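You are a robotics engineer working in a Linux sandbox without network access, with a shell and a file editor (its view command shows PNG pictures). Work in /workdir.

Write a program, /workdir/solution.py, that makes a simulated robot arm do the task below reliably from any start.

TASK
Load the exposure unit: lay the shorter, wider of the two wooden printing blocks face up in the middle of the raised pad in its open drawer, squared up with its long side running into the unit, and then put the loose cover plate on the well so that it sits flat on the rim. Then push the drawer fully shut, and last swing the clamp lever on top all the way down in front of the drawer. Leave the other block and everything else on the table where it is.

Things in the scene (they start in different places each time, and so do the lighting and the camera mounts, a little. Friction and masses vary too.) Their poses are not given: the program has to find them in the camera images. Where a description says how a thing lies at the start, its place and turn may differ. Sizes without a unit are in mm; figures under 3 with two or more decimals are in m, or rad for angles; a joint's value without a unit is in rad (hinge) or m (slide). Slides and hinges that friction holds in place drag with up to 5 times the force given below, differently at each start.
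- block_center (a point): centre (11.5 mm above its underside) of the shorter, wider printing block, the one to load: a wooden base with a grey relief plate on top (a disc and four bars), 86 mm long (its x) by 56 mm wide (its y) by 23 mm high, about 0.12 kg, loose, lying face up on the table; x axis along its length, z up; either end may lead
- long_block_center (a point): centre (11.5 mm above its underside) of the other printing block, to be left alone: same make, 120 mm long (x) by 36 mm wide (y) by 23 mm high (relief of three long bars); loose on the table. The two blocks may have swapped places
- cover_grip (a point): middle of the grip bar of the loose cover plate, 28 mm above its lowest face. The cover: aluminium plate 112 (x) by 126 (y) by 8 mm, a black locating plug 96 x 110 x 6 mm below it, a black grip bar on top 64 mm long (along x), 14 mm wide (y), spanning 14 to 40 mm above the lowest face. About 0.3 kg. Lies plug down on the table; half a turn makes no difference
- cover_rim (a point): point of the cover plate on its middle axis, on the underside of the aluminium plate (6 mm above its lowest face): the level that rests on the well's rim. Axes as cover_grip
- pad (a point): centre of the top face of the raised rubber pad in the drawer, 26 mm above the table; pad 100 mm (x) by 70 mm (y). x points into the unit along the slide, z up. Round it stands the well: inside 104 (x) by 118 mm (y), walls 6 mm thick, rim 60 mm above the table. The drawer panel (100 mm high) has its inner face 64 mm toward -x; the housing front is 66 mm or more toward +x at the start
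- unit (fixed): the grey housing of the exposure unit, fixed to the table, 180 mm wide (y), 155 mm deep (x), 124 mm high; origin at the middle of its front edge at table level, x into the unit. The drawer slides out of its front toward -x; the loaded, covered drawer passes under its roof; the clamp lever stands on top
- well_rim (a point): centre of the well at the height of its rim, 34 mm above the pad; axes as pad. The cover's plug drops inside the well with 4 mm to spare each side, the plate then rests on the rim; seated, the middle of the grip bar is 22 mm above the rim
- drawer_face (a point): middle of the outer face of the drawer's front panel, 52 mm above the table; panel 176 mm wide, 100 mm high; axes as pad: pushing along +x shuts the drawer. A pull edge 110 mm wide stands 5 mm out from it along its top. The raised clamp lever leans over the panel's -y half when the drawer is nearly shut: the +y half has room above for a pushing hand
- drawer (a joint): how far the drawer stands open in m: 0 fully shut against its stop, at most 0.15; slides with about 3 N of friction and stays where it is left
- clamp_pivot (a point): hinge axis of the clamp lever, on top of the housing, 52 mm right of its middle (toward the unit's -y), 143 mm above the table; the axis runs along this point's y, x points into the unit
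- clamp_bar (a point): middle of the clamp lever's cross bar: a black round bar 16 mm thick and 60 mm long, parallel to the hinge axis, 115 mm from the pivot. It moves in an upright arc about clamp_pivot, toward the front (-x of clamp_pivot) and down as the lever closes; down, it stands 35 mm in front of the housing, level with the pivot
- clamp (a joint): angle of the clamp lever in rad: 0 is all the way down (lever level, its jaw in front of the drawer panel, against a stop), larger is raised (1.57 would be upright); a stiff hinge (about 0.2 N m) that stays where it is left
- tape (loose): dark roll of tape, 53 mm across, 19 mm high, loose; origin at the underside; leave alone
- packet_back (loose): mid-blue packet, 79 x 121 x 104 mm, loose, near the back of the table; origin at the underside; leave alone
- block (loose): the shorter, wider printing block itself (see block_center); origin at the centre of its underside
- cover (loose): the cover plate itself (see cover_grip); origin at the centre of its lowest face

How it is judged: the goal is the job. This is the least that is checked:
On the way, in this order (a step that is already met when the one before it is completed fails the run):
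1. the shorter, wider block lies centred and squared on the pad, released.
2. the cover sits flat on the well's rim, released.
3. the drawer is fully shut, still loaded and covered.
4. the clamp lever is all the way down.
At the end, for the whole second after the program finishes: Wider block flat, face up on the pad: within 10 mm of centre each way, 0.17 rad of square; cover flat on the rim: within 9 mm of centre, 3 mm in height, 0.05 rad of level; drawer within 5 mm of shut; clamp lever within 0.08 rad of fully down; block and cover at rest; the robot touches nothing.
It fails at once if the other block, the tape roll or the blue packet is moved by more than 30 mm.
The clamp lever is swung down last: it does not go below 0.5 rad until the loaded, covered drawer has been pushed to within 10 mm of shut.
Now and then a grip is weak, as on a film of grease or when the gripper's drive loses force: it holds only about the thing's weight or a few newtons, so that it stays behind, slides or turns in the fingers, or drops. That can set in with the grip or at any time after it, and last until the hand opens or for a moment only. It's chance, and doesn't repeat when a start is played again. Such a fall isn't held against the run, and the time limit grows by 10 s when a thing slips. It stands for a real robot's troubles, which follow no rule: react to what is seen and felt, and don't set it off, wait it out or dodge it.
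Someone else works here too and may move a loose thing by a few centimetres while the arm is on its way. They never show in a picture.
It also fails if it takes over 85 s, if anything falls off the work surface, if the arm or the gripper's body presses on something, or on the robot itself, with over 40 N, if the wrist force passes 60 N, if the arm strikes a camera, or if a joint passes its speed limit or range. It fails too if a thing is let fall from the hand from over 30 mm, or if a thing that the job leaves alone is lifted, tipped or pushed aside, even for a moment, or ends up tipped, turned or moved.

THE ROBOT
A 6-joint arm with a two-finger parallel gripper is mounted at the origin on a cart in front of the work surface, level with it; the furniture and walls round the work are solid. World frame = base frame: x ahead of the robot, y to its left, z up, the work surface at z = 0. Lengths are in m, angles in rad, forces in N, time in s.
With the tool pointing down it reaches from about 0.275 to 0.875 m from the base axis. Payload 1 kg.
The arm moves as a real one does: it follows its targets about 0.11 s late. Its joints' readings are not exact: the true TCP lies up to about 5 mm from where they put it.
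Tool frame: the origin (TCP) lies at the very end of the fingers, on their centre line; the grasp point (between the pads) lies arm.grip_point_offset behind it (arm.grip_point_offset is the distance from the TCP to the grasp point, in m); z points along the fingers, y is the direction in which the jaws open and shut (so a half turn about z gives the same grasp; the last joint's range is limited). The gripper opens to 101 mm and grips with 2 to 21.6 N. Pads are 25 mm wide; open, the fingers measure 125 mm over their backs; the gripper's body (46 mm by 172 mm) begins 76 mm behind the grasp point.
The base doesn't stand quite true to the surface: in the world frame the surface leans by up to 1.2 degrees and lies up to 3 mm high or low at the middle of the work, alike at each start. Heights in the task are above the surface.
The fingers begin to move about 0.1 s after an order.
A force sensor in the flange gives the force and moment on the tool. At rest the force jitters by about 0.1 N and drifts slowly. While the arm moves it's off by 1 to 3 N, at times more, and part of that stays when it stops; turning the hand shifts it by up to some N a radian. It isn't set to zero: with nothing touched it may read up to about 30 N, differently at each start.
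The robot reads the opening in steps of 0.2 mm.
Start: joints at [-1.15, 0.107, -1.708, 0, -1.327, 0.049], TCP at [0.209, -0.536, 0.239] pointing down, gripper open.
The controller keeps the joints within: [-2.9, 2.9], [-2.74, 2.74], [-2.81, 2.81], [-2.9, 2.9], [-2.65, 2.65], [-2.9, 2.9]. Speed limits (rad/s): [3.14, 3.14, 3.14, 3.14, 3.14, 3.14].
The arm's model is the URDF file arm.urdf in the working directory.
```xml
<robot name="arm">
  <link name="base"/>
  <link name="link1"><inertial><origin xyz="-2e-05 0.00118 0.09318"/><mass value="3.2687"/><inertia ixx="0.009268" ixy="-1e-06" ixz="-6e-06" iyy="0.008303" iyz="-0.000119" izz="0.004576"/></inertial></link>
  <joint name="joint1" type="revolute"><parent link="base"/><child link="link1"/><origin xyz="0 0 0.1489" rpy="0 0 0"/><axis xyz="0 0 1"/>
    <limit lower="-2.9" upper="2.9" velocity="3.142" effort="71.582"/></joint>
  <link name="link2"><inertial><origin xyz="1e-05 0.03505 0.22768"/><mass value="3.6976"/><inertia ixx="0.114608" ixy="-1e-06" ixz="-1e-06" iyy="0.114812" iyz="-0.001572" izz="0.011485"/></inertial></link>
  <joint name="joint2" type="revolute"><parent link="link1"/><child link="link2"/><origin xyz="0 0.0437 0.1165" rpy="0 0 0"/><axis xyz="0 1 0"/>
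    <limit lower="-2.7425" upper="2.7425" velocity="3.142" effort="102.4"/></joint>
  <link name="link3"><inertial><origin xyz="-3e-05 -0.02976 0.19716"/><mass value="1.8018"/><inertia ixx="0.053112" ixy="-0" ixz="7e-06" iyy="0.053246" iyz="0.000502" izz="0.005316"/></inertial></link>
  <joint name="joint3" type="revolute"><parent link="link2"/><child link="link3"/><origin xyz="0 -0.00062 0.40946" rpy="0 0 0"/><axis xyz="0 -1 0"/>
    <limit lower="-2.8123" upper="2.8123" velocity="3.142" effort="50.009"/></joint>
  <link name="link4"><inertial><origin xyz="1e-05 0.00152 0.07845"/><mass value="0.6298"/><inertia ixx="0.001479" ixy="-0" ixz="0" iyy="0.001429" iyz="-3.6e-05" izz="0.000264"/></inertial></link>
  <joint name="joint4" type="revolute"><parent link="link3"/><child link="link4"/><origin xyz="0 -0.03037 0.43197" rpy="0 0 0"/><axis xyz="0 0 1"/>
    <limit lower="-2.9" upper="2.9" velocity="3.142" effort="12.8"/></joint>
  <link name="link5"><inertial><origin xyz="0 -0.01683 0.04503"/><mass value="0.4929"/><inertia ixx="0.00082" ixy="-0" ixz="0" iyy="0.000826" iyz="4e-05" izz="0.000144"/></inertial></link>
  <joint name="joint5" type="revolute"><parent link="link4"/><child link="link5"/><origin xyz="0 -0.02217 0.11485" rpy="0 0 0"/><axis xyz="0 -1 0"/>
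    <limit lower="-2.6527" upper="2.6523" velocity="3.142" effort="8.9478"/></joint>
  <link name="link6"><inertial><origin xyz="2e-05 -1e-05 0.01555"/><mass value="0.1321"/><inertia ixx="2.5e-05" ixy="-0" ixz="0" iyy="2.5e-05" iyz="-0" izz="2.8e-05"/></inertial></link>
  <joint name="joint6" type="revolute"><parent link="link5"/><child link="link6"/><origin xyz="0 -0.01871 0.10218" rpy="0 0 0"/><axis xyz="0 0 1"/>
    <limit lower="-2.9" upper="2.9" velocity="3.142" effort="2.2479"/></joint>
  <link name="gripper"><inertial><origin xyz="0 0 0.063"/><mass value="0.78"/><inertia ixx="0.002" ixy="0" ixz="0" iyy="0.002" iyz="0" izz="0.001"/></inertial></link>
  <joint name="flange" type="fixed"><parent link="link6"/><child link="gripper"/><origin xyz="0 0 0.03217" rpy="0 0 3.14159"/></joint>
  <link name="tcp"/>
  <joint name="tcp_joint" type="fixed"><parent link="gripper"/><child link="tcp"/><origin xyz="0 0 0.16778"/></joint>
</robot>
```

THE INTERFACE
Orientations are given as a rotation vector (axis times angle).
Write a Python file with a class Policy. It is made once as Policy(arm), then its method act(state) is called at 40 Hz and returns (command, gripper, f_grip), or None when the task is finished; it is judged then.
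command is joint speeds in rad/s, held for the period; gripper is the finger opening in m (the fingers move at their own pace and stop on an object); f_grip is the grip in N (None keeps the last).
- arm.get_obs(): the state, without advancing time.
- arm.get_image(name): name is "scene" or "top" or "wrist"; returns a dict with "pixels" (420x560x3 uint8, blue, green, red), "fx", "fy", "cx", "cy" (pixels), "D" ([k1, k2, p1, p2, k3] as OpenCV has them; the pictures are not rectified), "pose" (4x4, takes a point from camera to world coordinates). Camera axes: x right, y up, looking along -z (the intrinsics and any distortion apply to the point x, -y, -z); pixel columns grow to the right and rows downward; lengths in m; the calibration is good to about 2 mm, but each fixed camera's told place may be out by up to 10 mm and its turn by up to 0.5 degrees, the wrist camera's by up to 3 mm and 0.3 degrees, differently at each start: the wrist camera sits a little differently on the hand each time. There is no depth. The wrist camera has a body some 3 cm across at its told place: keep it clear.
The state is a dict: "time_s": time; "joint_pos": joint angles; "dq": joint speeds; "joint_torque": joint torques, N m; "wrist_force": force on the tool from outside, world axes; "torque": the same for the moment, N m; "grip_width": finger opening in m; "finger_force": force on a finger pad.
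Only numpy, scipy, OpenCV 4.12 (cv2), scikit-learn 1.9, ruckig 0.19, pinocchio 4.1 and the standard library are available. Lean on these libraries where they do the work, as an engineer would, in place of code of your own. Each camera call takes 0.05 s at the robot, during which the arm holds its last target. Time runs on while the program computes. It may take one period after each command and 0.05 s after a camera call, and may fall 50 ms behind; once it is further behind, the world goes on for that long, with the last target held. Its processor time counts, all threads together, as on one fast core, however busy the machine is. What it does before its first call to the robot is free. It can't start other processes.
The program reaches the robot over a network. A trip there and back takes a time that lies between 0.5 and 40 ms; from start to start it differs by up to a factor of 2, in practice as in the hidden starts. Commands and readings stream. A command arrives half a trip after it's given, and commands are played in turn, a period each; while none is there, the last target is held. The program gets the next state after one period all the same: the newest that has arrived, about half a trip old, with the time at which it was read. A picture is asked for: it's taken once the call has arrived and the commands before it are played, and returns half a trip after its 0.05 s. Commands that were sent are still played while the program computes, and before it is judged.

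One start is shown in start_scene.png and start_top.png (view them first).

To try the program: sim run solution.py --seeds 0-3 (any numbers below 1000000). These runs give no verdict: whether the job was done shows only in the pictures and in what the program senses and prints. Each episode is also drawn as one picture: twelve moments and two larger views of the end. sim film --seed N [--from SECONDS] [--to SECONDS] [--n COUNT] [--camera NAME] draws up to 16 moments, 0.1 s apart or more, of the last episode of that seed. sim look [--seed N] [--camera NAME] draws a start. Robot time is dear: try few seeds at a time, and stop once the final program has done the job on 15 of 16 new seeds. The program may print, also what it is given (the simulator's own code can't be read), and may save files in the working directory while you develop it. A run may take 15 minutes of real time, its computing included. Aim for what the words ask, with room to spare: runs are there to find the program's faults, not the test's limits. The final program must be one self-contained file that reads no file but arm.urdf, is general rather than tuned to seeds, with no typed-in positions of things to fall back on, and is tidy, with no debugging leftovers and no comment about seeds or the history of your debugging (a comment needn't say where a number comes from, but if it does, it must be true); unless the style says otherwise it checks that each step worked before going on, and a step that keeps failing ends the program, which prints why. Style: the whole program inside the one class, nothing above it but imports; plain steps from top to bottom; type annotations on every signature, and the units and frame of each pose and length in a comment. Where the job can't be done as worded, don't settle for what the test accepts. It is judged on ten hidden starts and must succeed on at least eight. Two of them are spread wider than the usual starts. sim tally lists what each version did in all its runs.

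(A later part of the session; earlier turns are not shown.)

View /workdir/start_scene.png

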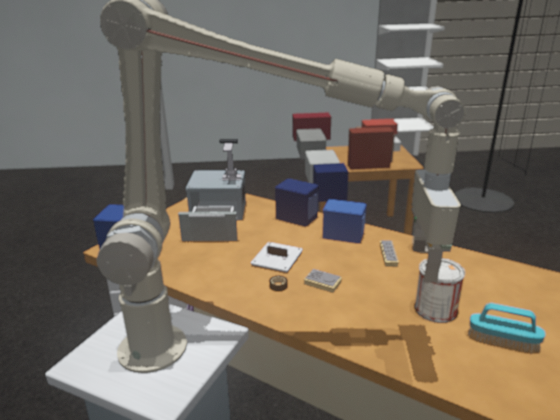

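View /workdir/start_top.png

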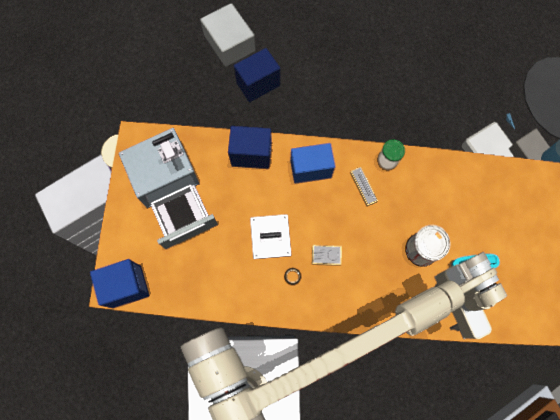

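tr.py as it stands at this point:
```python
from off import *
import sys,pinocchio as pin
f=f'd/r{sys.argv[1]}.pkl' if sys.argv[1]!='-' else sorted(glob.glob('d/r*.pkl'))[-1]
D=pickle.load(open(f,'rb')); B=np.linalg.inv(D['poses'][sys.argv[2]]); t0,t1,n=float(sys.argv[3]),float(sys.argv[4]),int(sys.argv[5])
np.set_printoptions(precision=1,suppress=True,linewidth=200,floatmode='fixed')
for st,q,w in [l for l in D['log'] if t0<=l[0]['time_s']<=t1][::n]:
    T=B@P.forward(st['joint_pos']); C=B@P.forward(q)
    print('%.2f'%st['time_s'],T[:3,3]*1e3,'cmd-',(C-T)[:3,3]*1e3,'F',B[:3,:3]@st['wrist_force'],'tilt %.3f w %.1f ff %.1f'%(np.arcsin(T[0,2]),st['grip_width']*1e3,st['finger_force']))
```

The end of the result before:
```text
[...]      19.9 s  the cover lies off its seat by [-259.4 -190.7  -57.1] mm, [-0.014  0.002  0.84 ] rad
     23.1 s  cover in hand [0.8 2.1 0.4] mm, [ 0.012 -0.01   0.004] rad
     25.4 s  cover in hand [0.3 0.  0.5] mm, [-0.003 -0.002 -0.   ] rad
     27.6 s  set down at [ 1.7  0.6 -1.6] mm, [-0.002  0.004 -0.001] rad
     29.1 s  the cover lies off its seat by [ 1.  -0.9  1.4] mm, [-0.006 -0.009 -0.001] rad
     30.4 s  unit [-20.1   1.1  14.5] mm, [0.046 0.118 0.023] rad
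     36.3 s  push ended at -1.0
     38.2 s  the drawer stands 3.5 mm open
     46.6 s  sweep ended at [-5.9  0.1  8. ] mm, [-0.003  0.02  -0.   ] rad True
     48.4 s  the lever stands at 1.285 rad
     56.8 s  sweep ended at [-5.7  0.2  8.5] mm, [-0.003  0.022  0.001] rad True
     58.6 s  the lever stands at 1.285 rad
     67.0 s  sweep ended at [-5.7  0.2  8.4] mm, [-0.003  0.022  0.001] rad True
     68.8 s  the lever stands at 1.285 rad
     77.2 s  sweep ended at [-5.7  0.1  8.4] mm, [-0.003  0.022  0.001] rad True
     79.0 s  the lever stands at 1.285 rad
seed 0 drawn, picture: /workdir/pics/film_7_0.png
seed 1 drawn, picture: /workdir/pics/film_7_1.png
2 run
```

View /workdir/pics/film_7_1.png

```bash
cd /workdir; python tr.py 2222709 drawer 23.4 26.6 3; python tr.py 2222709 unit 38.5 46 8
```

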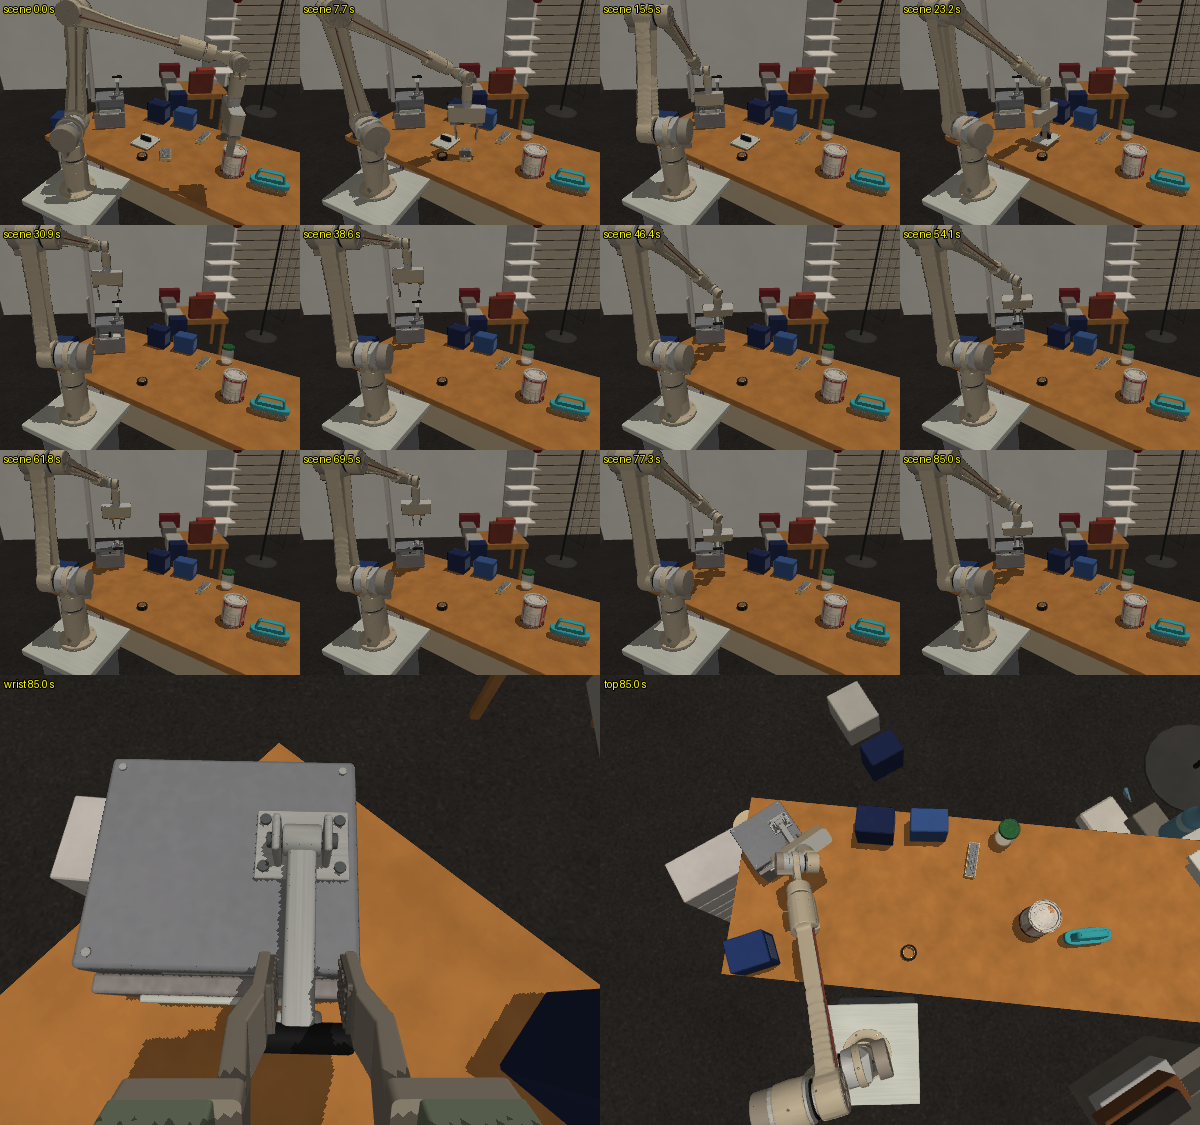

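```text
23.40 [ -0.1  -2.5 161.5] cmd- [ 0.1  2.5 -1.7] F [ -8.6   1.6 -14.7] tilt 0.001 w 14.0 ff 21.6
23.53 [  0.2  -1.5 161.6] cmd- [-0.5  1.9 -9.3] F [ -8.4   2.1 -14.9] tilt 0.002 w 14.0 ff 21.6
23.61 [  0.6  -1.1 161.9] cmd- [ -1.3   2.1 -20.7] F [ -8.9   0.9 -15.0] tilt 0.003 w 14.0 ff 21.6
23.68 [  1.4  -0.4 161.0] cmd- [ -2.1   1.5 -21.7] F [-10.3   2.3 -13.2] tilt 0.004 w 14.0 ff 21.6
23.76 [  2.3   0.5 157.4] cmd- [ -3.0   0.6 -22.0] F [ -8.1   2.2 -13.4] tilt 0.003 w 14.0 ff 21.6
23.83 [  1.5   0.9 151.6] cmd- [ -2.2   0.2 -25.3] F [ -7.2   1.3 -14.3] tilt -0.003 w 14.0 ff 21.6
23.91 [  0.1   1.1 144.7] cmd- [ -0.8  -0.0 -27.4] F [ -8.4   1.5 -14.2] tilt -0.009 w 14.0 ff 21.6
23.98 [ -0.6   1.3 137.4] cmd- [ -0.1  -0.2 -29.0] F [ -7.8   1.1 -13.9] tilt -0.013 w 14.0 ff 21.6
24.06 [ -1.5   1.3 130.5] cmd- [  0.8  -0.2 -31.1] F [ -9.4   2.0 -15.6] tilt -0.016 w 14.0 ff 21.6
24.13 [ -1.0   1.2 124.2] cmd- [  0.2  -0.1 -32.9] F [ -8.5   1.8 -14.0] tilt -0.015 w 14.0 ff 21.6
24.21 [  0.0   1.1 116.8] cmd- [ -0.8  -0.0 -26.7] F [ -8.0   1.9 -13.8] tilt -0.012 w 14.0 ff 21.6
24.28 [ -0.6   1.1 108.0] cmd- [ -0.1  -0.0 -19.4] F [ -7.6   1.7 -13.8] tilt -0.014 w 14.0 ff 21.6
24.36 [-2.0  1.1 99.9] cmd- [  1.3   0.0 -12.7] F [ -9.2   2.2 -14.4] tilt -0.018 w 14.0 ff 21.6
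24.43 [-2.2  1.1 94.2] cmd- [ 1.5  0.0 -8.6] F [ -9.2   1.2 -14.3] tilt -0.018 w 14.0 ff 21.6
24.51 [-1.3  1.1 91.3] cmd- [ 0.6 -0.0 -7.2] F [ -9.0   2.0 -14.3] tilt -0.016 w 14.0 ff 21.6
24.58 [-0.4  1.1 90.0] cmd- [-0.3 -0.0 -7.4] F [ -8.1   2.0 -13.6] tilt -0.013 w 14.0 ff 21.6
24.66 [ 0.3  1.2 89.1] cmd- [-1.1 -0.1 -8.0] F [ -8.6   2.7 -13.6] tilt -0.011 w 14.0 ff 21.6
24.73 [ 0.5  1.2 87.5] cmd- [-1.2 -0.0 -7.9] F [ -9.8   2.1 -13.9] tilt -0.011 w 14.0 ff 21.6
24.81 [-0.1  1.1 85.3] cmd- [-0.6 -0.0 -7.2] F [ -9.1   2.3 -14.2] tilt -0.012 w 14.0 ff 21.6
24.88 [-0.8  1.1 82.9] cmd- [ 0.1 -0.0 -6.3] F [ -8.9   2.2 -14.1] tilt -0.014 w 14.0 ff 21.6
24.96 [-1.1  1.1 81.0] cmd- [ 0.3  0.0 -5.9] F [ -8.8   2.0 -14.6] tilt -0.015 w 14.0 ff 21.6
25.03 [-1.0  1.1 79.4] cmd- [ 0.3 -0.0 -5.8] F [ -8.2   1.5 -14.8] tilt -0.015 w 14.0 ff 21.6
25.11 [-0.8  1.1 78.0] cmd- [ 0.1  0.0 -5.9] F [ -8.4   1.8 -15.0] tilt -0.014 w 14.0 ff 21.6
25.18 [-0.7  1.1 76.6] cmd- [ 0.0 -0.0 -6.0] F [ -9.0   1.7 -14.9] tilt -0.014 w 14.0 ff 21.6
25.26 [-0.6  1.1 75.6] cmd- [-0.1 -0.0 -6.5] F [ -9.9   1.3 -12.0] tilt -0.014 w 14.0 ff 21.6
25.33 [ 1.1  1.4 75.3] cmd- [-1.8 -0.2 -7.0] F [ -9.3   2.2 -11.4] tilt -0.010 w 14.0 ff 21.6
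25.41 [ 1.8  1.3 75.1] cmd- [-2.5 -0.2 -6.8] F [-8.9  1.8 -9.3] tilt -0.008 w 14.0 ff 21.6
25.48 [ 2.3  1.3 74.8] cmd- [-0.3  0.0  0.1] F [-10.1   1.9  -5.3] tilt -0.008 w 14.0 ff 21.6
25.56 [ 2.3  1.3 74.8] cmd- [-0.4  0.0  0.1] F [ -8.8   1.9 -10.5] tilt -0.006 w 14.0 ff 21.6
25.63 [ 1.7  1.4 74.9] cmd- [0.0 0.0 0.0] F [ -8.6   1.6 -11.2] tilt -0.008 w 14.0 ff 21.6
25.71 [ 1.4  1.3 75.0] cmd- [ 0.3  0.1 -0.0] F [ -8.6   1.8 -11.2] tilt -0.009 w 14.0 ff 21.6
25.78 [ 0.1  1.1 75.1] cmd- [ 1.6  0.3 -0.2] F [ -9.1   2.0 -10.3] tilt -0.013 w 16.2 ff 0.0
25.86 [ 0.2  1.1 75.2] cmd- [ 1.4  0.2 -0.3] F [ -9.1   2.5 -11.0] tilt -0.012 w 24.9 ff 0.0
25.93 [ 0.9  1.2 75.6] cmd- [ 0.8  0.2 -0.7] F [ -8.8   1.1 -10.6] tilt -0.010 w 35.3 ff 0.0
26.01 [ 1.2  1.3 75.5] cmd- [ 0.5  0.1 -0.5] F [ -8.8   1.5 -10.4] tilt -0.009 w 46.0 ff 0.0
26.08 [ 1.3  1.3 75.4] cmd- [ 0.4  0.0 -0.5] F [ -8.8   1.9 -10.4] tilt -0.008 w 55.9 ff 0.0
26.16 [ 1.8  1.4 75.5] cmd- [-0.1  0.0  0.9] F [ -8.7   0.9 -11.5] tilt -0.007 w 59.1 ff 0.0
26.23 [ 1.7  1.4 75.5] cmd- [-0.0 -0.0 12.2] F [ -9.0   1.2 -11.2] tilt -0.007 w 59.7 ff 0.0
26.31 [ 1.6  1.4 75.5] cmd- [ 0.0 -0.0 34.7] F [ -8.7   1.1 -11.9] tilt -0.007 w 59.9 ff 0.0
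26.38 [ 0.6  1.4 77.3] cmd- [ 1.0  0.0 62.4] F [ -9.9   0.7 -12.4] tilt -0.010 w 59.9 ff 0.0
26.46 [-0.0  1.4 84.0] cmd- [ 1.7  0.0 78.2] F [ -8.8   1.5 -12.9] tilt -0.013 w 59.9 ff 0.0
26.53 [ 0.7  1.4 98.0] cmd- [ 0.9  0.0 75.5] F [ -8.2   2.1 -13.3] tilt -0.012 w 59.9 ff 0.0
38.51 [ 99.1 -51.4 251.2] cmd- [ 0.8 -0.6 -2.0] F [ -8.6   1.8 -12.8] tilt 0.185 w 28.0 ff 0.0
38.71 [100.6 -51.6 251.9] cmd- [-3.8 -0.4 -3.0] F [ -8.0   2.3 -12.8] tilt 0.191 w 28.0 ff 0.0
38.91 [ 98.7 -51.6 249.0] cmd- [-13.5  -0.4  -1.6] F [ -7.5   1.5 -12.7] tilt 0.190 w 28.0 ff 0.0
39.11 [ 92.0 -51.9 248.1] cmd- [-15.5  -0.1  -2.2] F [ -5.0   3.0 -15.7] tilt 0.208 w 28.0 ff 1.5
39.31 [ 85.2 -52.0 248.1] cmd- [-15.4  -0.0  -3.6] F [  0.1   1.8 -16.9] tilt 0.235 w 28.0 ff 3.5
39.51 [ 75.7 -52.0 246.8] cmd- [-11.8  -0.0  -3.9] F [  0.1   2.4 -17.0] tilt 0.248 w 28.0 ff 3.7
39.71 [ 68.3 -52.0 245.3] cmd- [-10.3   0.0  -4.4] F [  1.8   0.9 -16.8] tilt 0.264 w 28.0 ff 3.8
39.91 [ 61.9 -52.0 243.6] cmd- [-9.7  0.0 -5.0] F [  1.2   1.2 -15.3] tilt 0.282 w 28.0 ff 3.9
40.11 [ 55.9 -52.0 241.6] cmd- [-9.4  0.0 -5.6] F [  0.7   1.5 -15.8] tilt 0.301 w 28.0 ff 3.9
40.31 [ 50.2 -52.0 239.3] cmd- [-9.1  0.0 -6.3] F [  1.5   2.5 -15.8] tilt 0.320 w 28.0 ff 4.0
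40.51 [ 44.7 -52.1 236.7] cmd- [-8.9  0.1 -7.0] F [  1.0   1.3 -14.5] tilt 0.339 w 28.0 ff 4.1
40.71 [ 39.3 -52.1 233.8] cmd- [-8.6  0.1 -7.6] F [  0.5   1.2 -13.5] tilt 0.359 w 28.0 ff 4.1
40.91 [ 34.2 -52.1 230.5] cmd- [-8.2  0.1 -8.2] F [  0.4   1.6 -13.0] tilt 0.378 w 28.0 ff 4.0
41.11 [ 29.1 -52.1 226.9] cmd- [-7.8  0.1 -8.7] F [  0.2   1.7 -11.8] tilt 0.397 w 28.0 ff 3.9
41.31 [ 24.2 -52.1 222.9] cmd- [-7.2  0.1 -9.1] F [ -0.2   1.5 -10.3] tilt 0.415 w 28.0 ff 3.7
41.51 [ 19.4 -52.1 218.4] cmd- [-6.4  0.1 -9.3] F [-2.8  2.8 -9.5] tilt 0.433 w 28.0 ff 3.4
41.71 [ 14.7 -52.1 213.4] cmd- [-5.5  0.1 -9.1] F [-4.0  2.1 -8.0] tilt 0.451 w 28.0 ff 2.9
41.91 [ 10.7 -52.1 207.6] cmd- [-4.9  0.1 -8.4] F [-4.6  1.8 -7.1] tilt 0.470 w 28.0 ff 2.8
42.11 [  7.2 -52.2 201.9] cmd- [-4.5  0.2 -8.0] F [-4.6  2.2 -7.1] tilt 0.489 w 28.0 ff 2.9
42.31 [  4.1 -52.1 196.6] cmd- [-4.3  0.1 -8.1] F [-4.5  1.4 -7.4] tilt 0.509 w 28.0 ff 2.9
42.51 [  1.3 -52.0 191.4] cmd- [-4.0  0.0 -8.4] F [-4.7  1.8 -7.9] tilt 0.528 w 28.0 ff 3.0
42.71 [ -1.2 -51.9 186.0] cmd- [-3.6 -0.1 -8.7] F [-4.0  1.9 -7.6] tilt 0.548 w 28.0 ff 3.1
42.91 [ -3.4 -51.8 180.4] cmd- [-3.2 -0.2 -9.0] F [-3.7  2.7 -9.3] tilt 0.567 w 28.0 ff 3.1
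43.11 [ -5.3 -51.8 174.7] cmd- [-2.7 -0.2 -9.2] F [-3.8  2.8 -8.3] tilt 0.587 w 28.0 ff 3.2
43.31 [ -7.0 -51.7 168.8] cmd- [-2.2 -0.3 -9.3] F [-3.9  1.5 -8.0] tilt 0.606 w 28.0 ff 3.2
43.51 [ -8.2 -51.7 162.9] cmd- [-1.6 -0.3 -9.4] F [-3.7  3.5 -8.3] tilt 0.625 w 28.0 ff 3.3
43.71 [ -9.1 -51.6 156.9] cmd- [-1.1 -0.4 -9.4] F [-3.6  3.0 -8.8] tilt 0.644 w 28.0 ff 3.4
43.91 [ -9.6 -51.6 151.5] cmd- [-0.6 -0.4 -6.5] F [-3.3  3.1 -8.2] tilt 0.664 w 28.0 ff 3.3
44.11 [ -9.8 -51.5 147.1] cmd- [-0.4 -0.5 -2.1] F [-5.0  3.9 -6.7] tilt 0.677 w 28.0 ff 4.3
44.31 [ -9.7 -51.5 147.0] cmd- [-0.8 -0.5 -2.8] F [-6.9  5.2 -4.8] tilt 0.681 w 28.0 ff 4.6
44.51 [ -9.4 -51.5 146.6] cmd- [-2.6 -0.5 -7.1] F [-6.9  5.5 -4.7] tilt 0.683 w 28.0 ff 5.2
44.71 [ -8.6 -51.5 145.6] cmd- [ -5.0  -0.5 -10.9] F [-7.7  6.2 -1.9] tilt 0.688 w 28.0 ff 6.2
44.91 [ -7.5 -51.6 144.4] cmd- [ -7.6  -0.4 -14.5] F [-7.1  7.2  1.9] tilt 0.696 w 28.0 ff 7.8
45.11 [ -6.4 -51.6 143.2] cmd- [-10.2  -0.4 -18.0] F [-9.0  8.0  6.4] tilt 0.703 w 28.0 ff 9.8
45.31 [ -5.3 -51.7 142.0] cmd- [-0.3  0.0  0.3] F [-9.1 10.7 12.6] tilt 0.711 w 28.2 ff 12.3
45.51 [ -5.4 -51.5 142.4] cmd- [3.0 0.0 2.6] F [-2.5  4.5 -9.5] tilt 0.709 w 28.0 ff 7.9
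45.71 [ -5.4 -51.5 142.3] cmd- [15.0  0.1 13.3] F [-6.2  5.0 -6.9] tilt 0.703 w 28.0 ff 6.8
45.91 [ -4.3 -51.4 140.8] cmd- [-9.4  0.0 51.4] F [ -4.9   3.1 -15.4] tilt 0.682 w 28.0 ff 1.6
```

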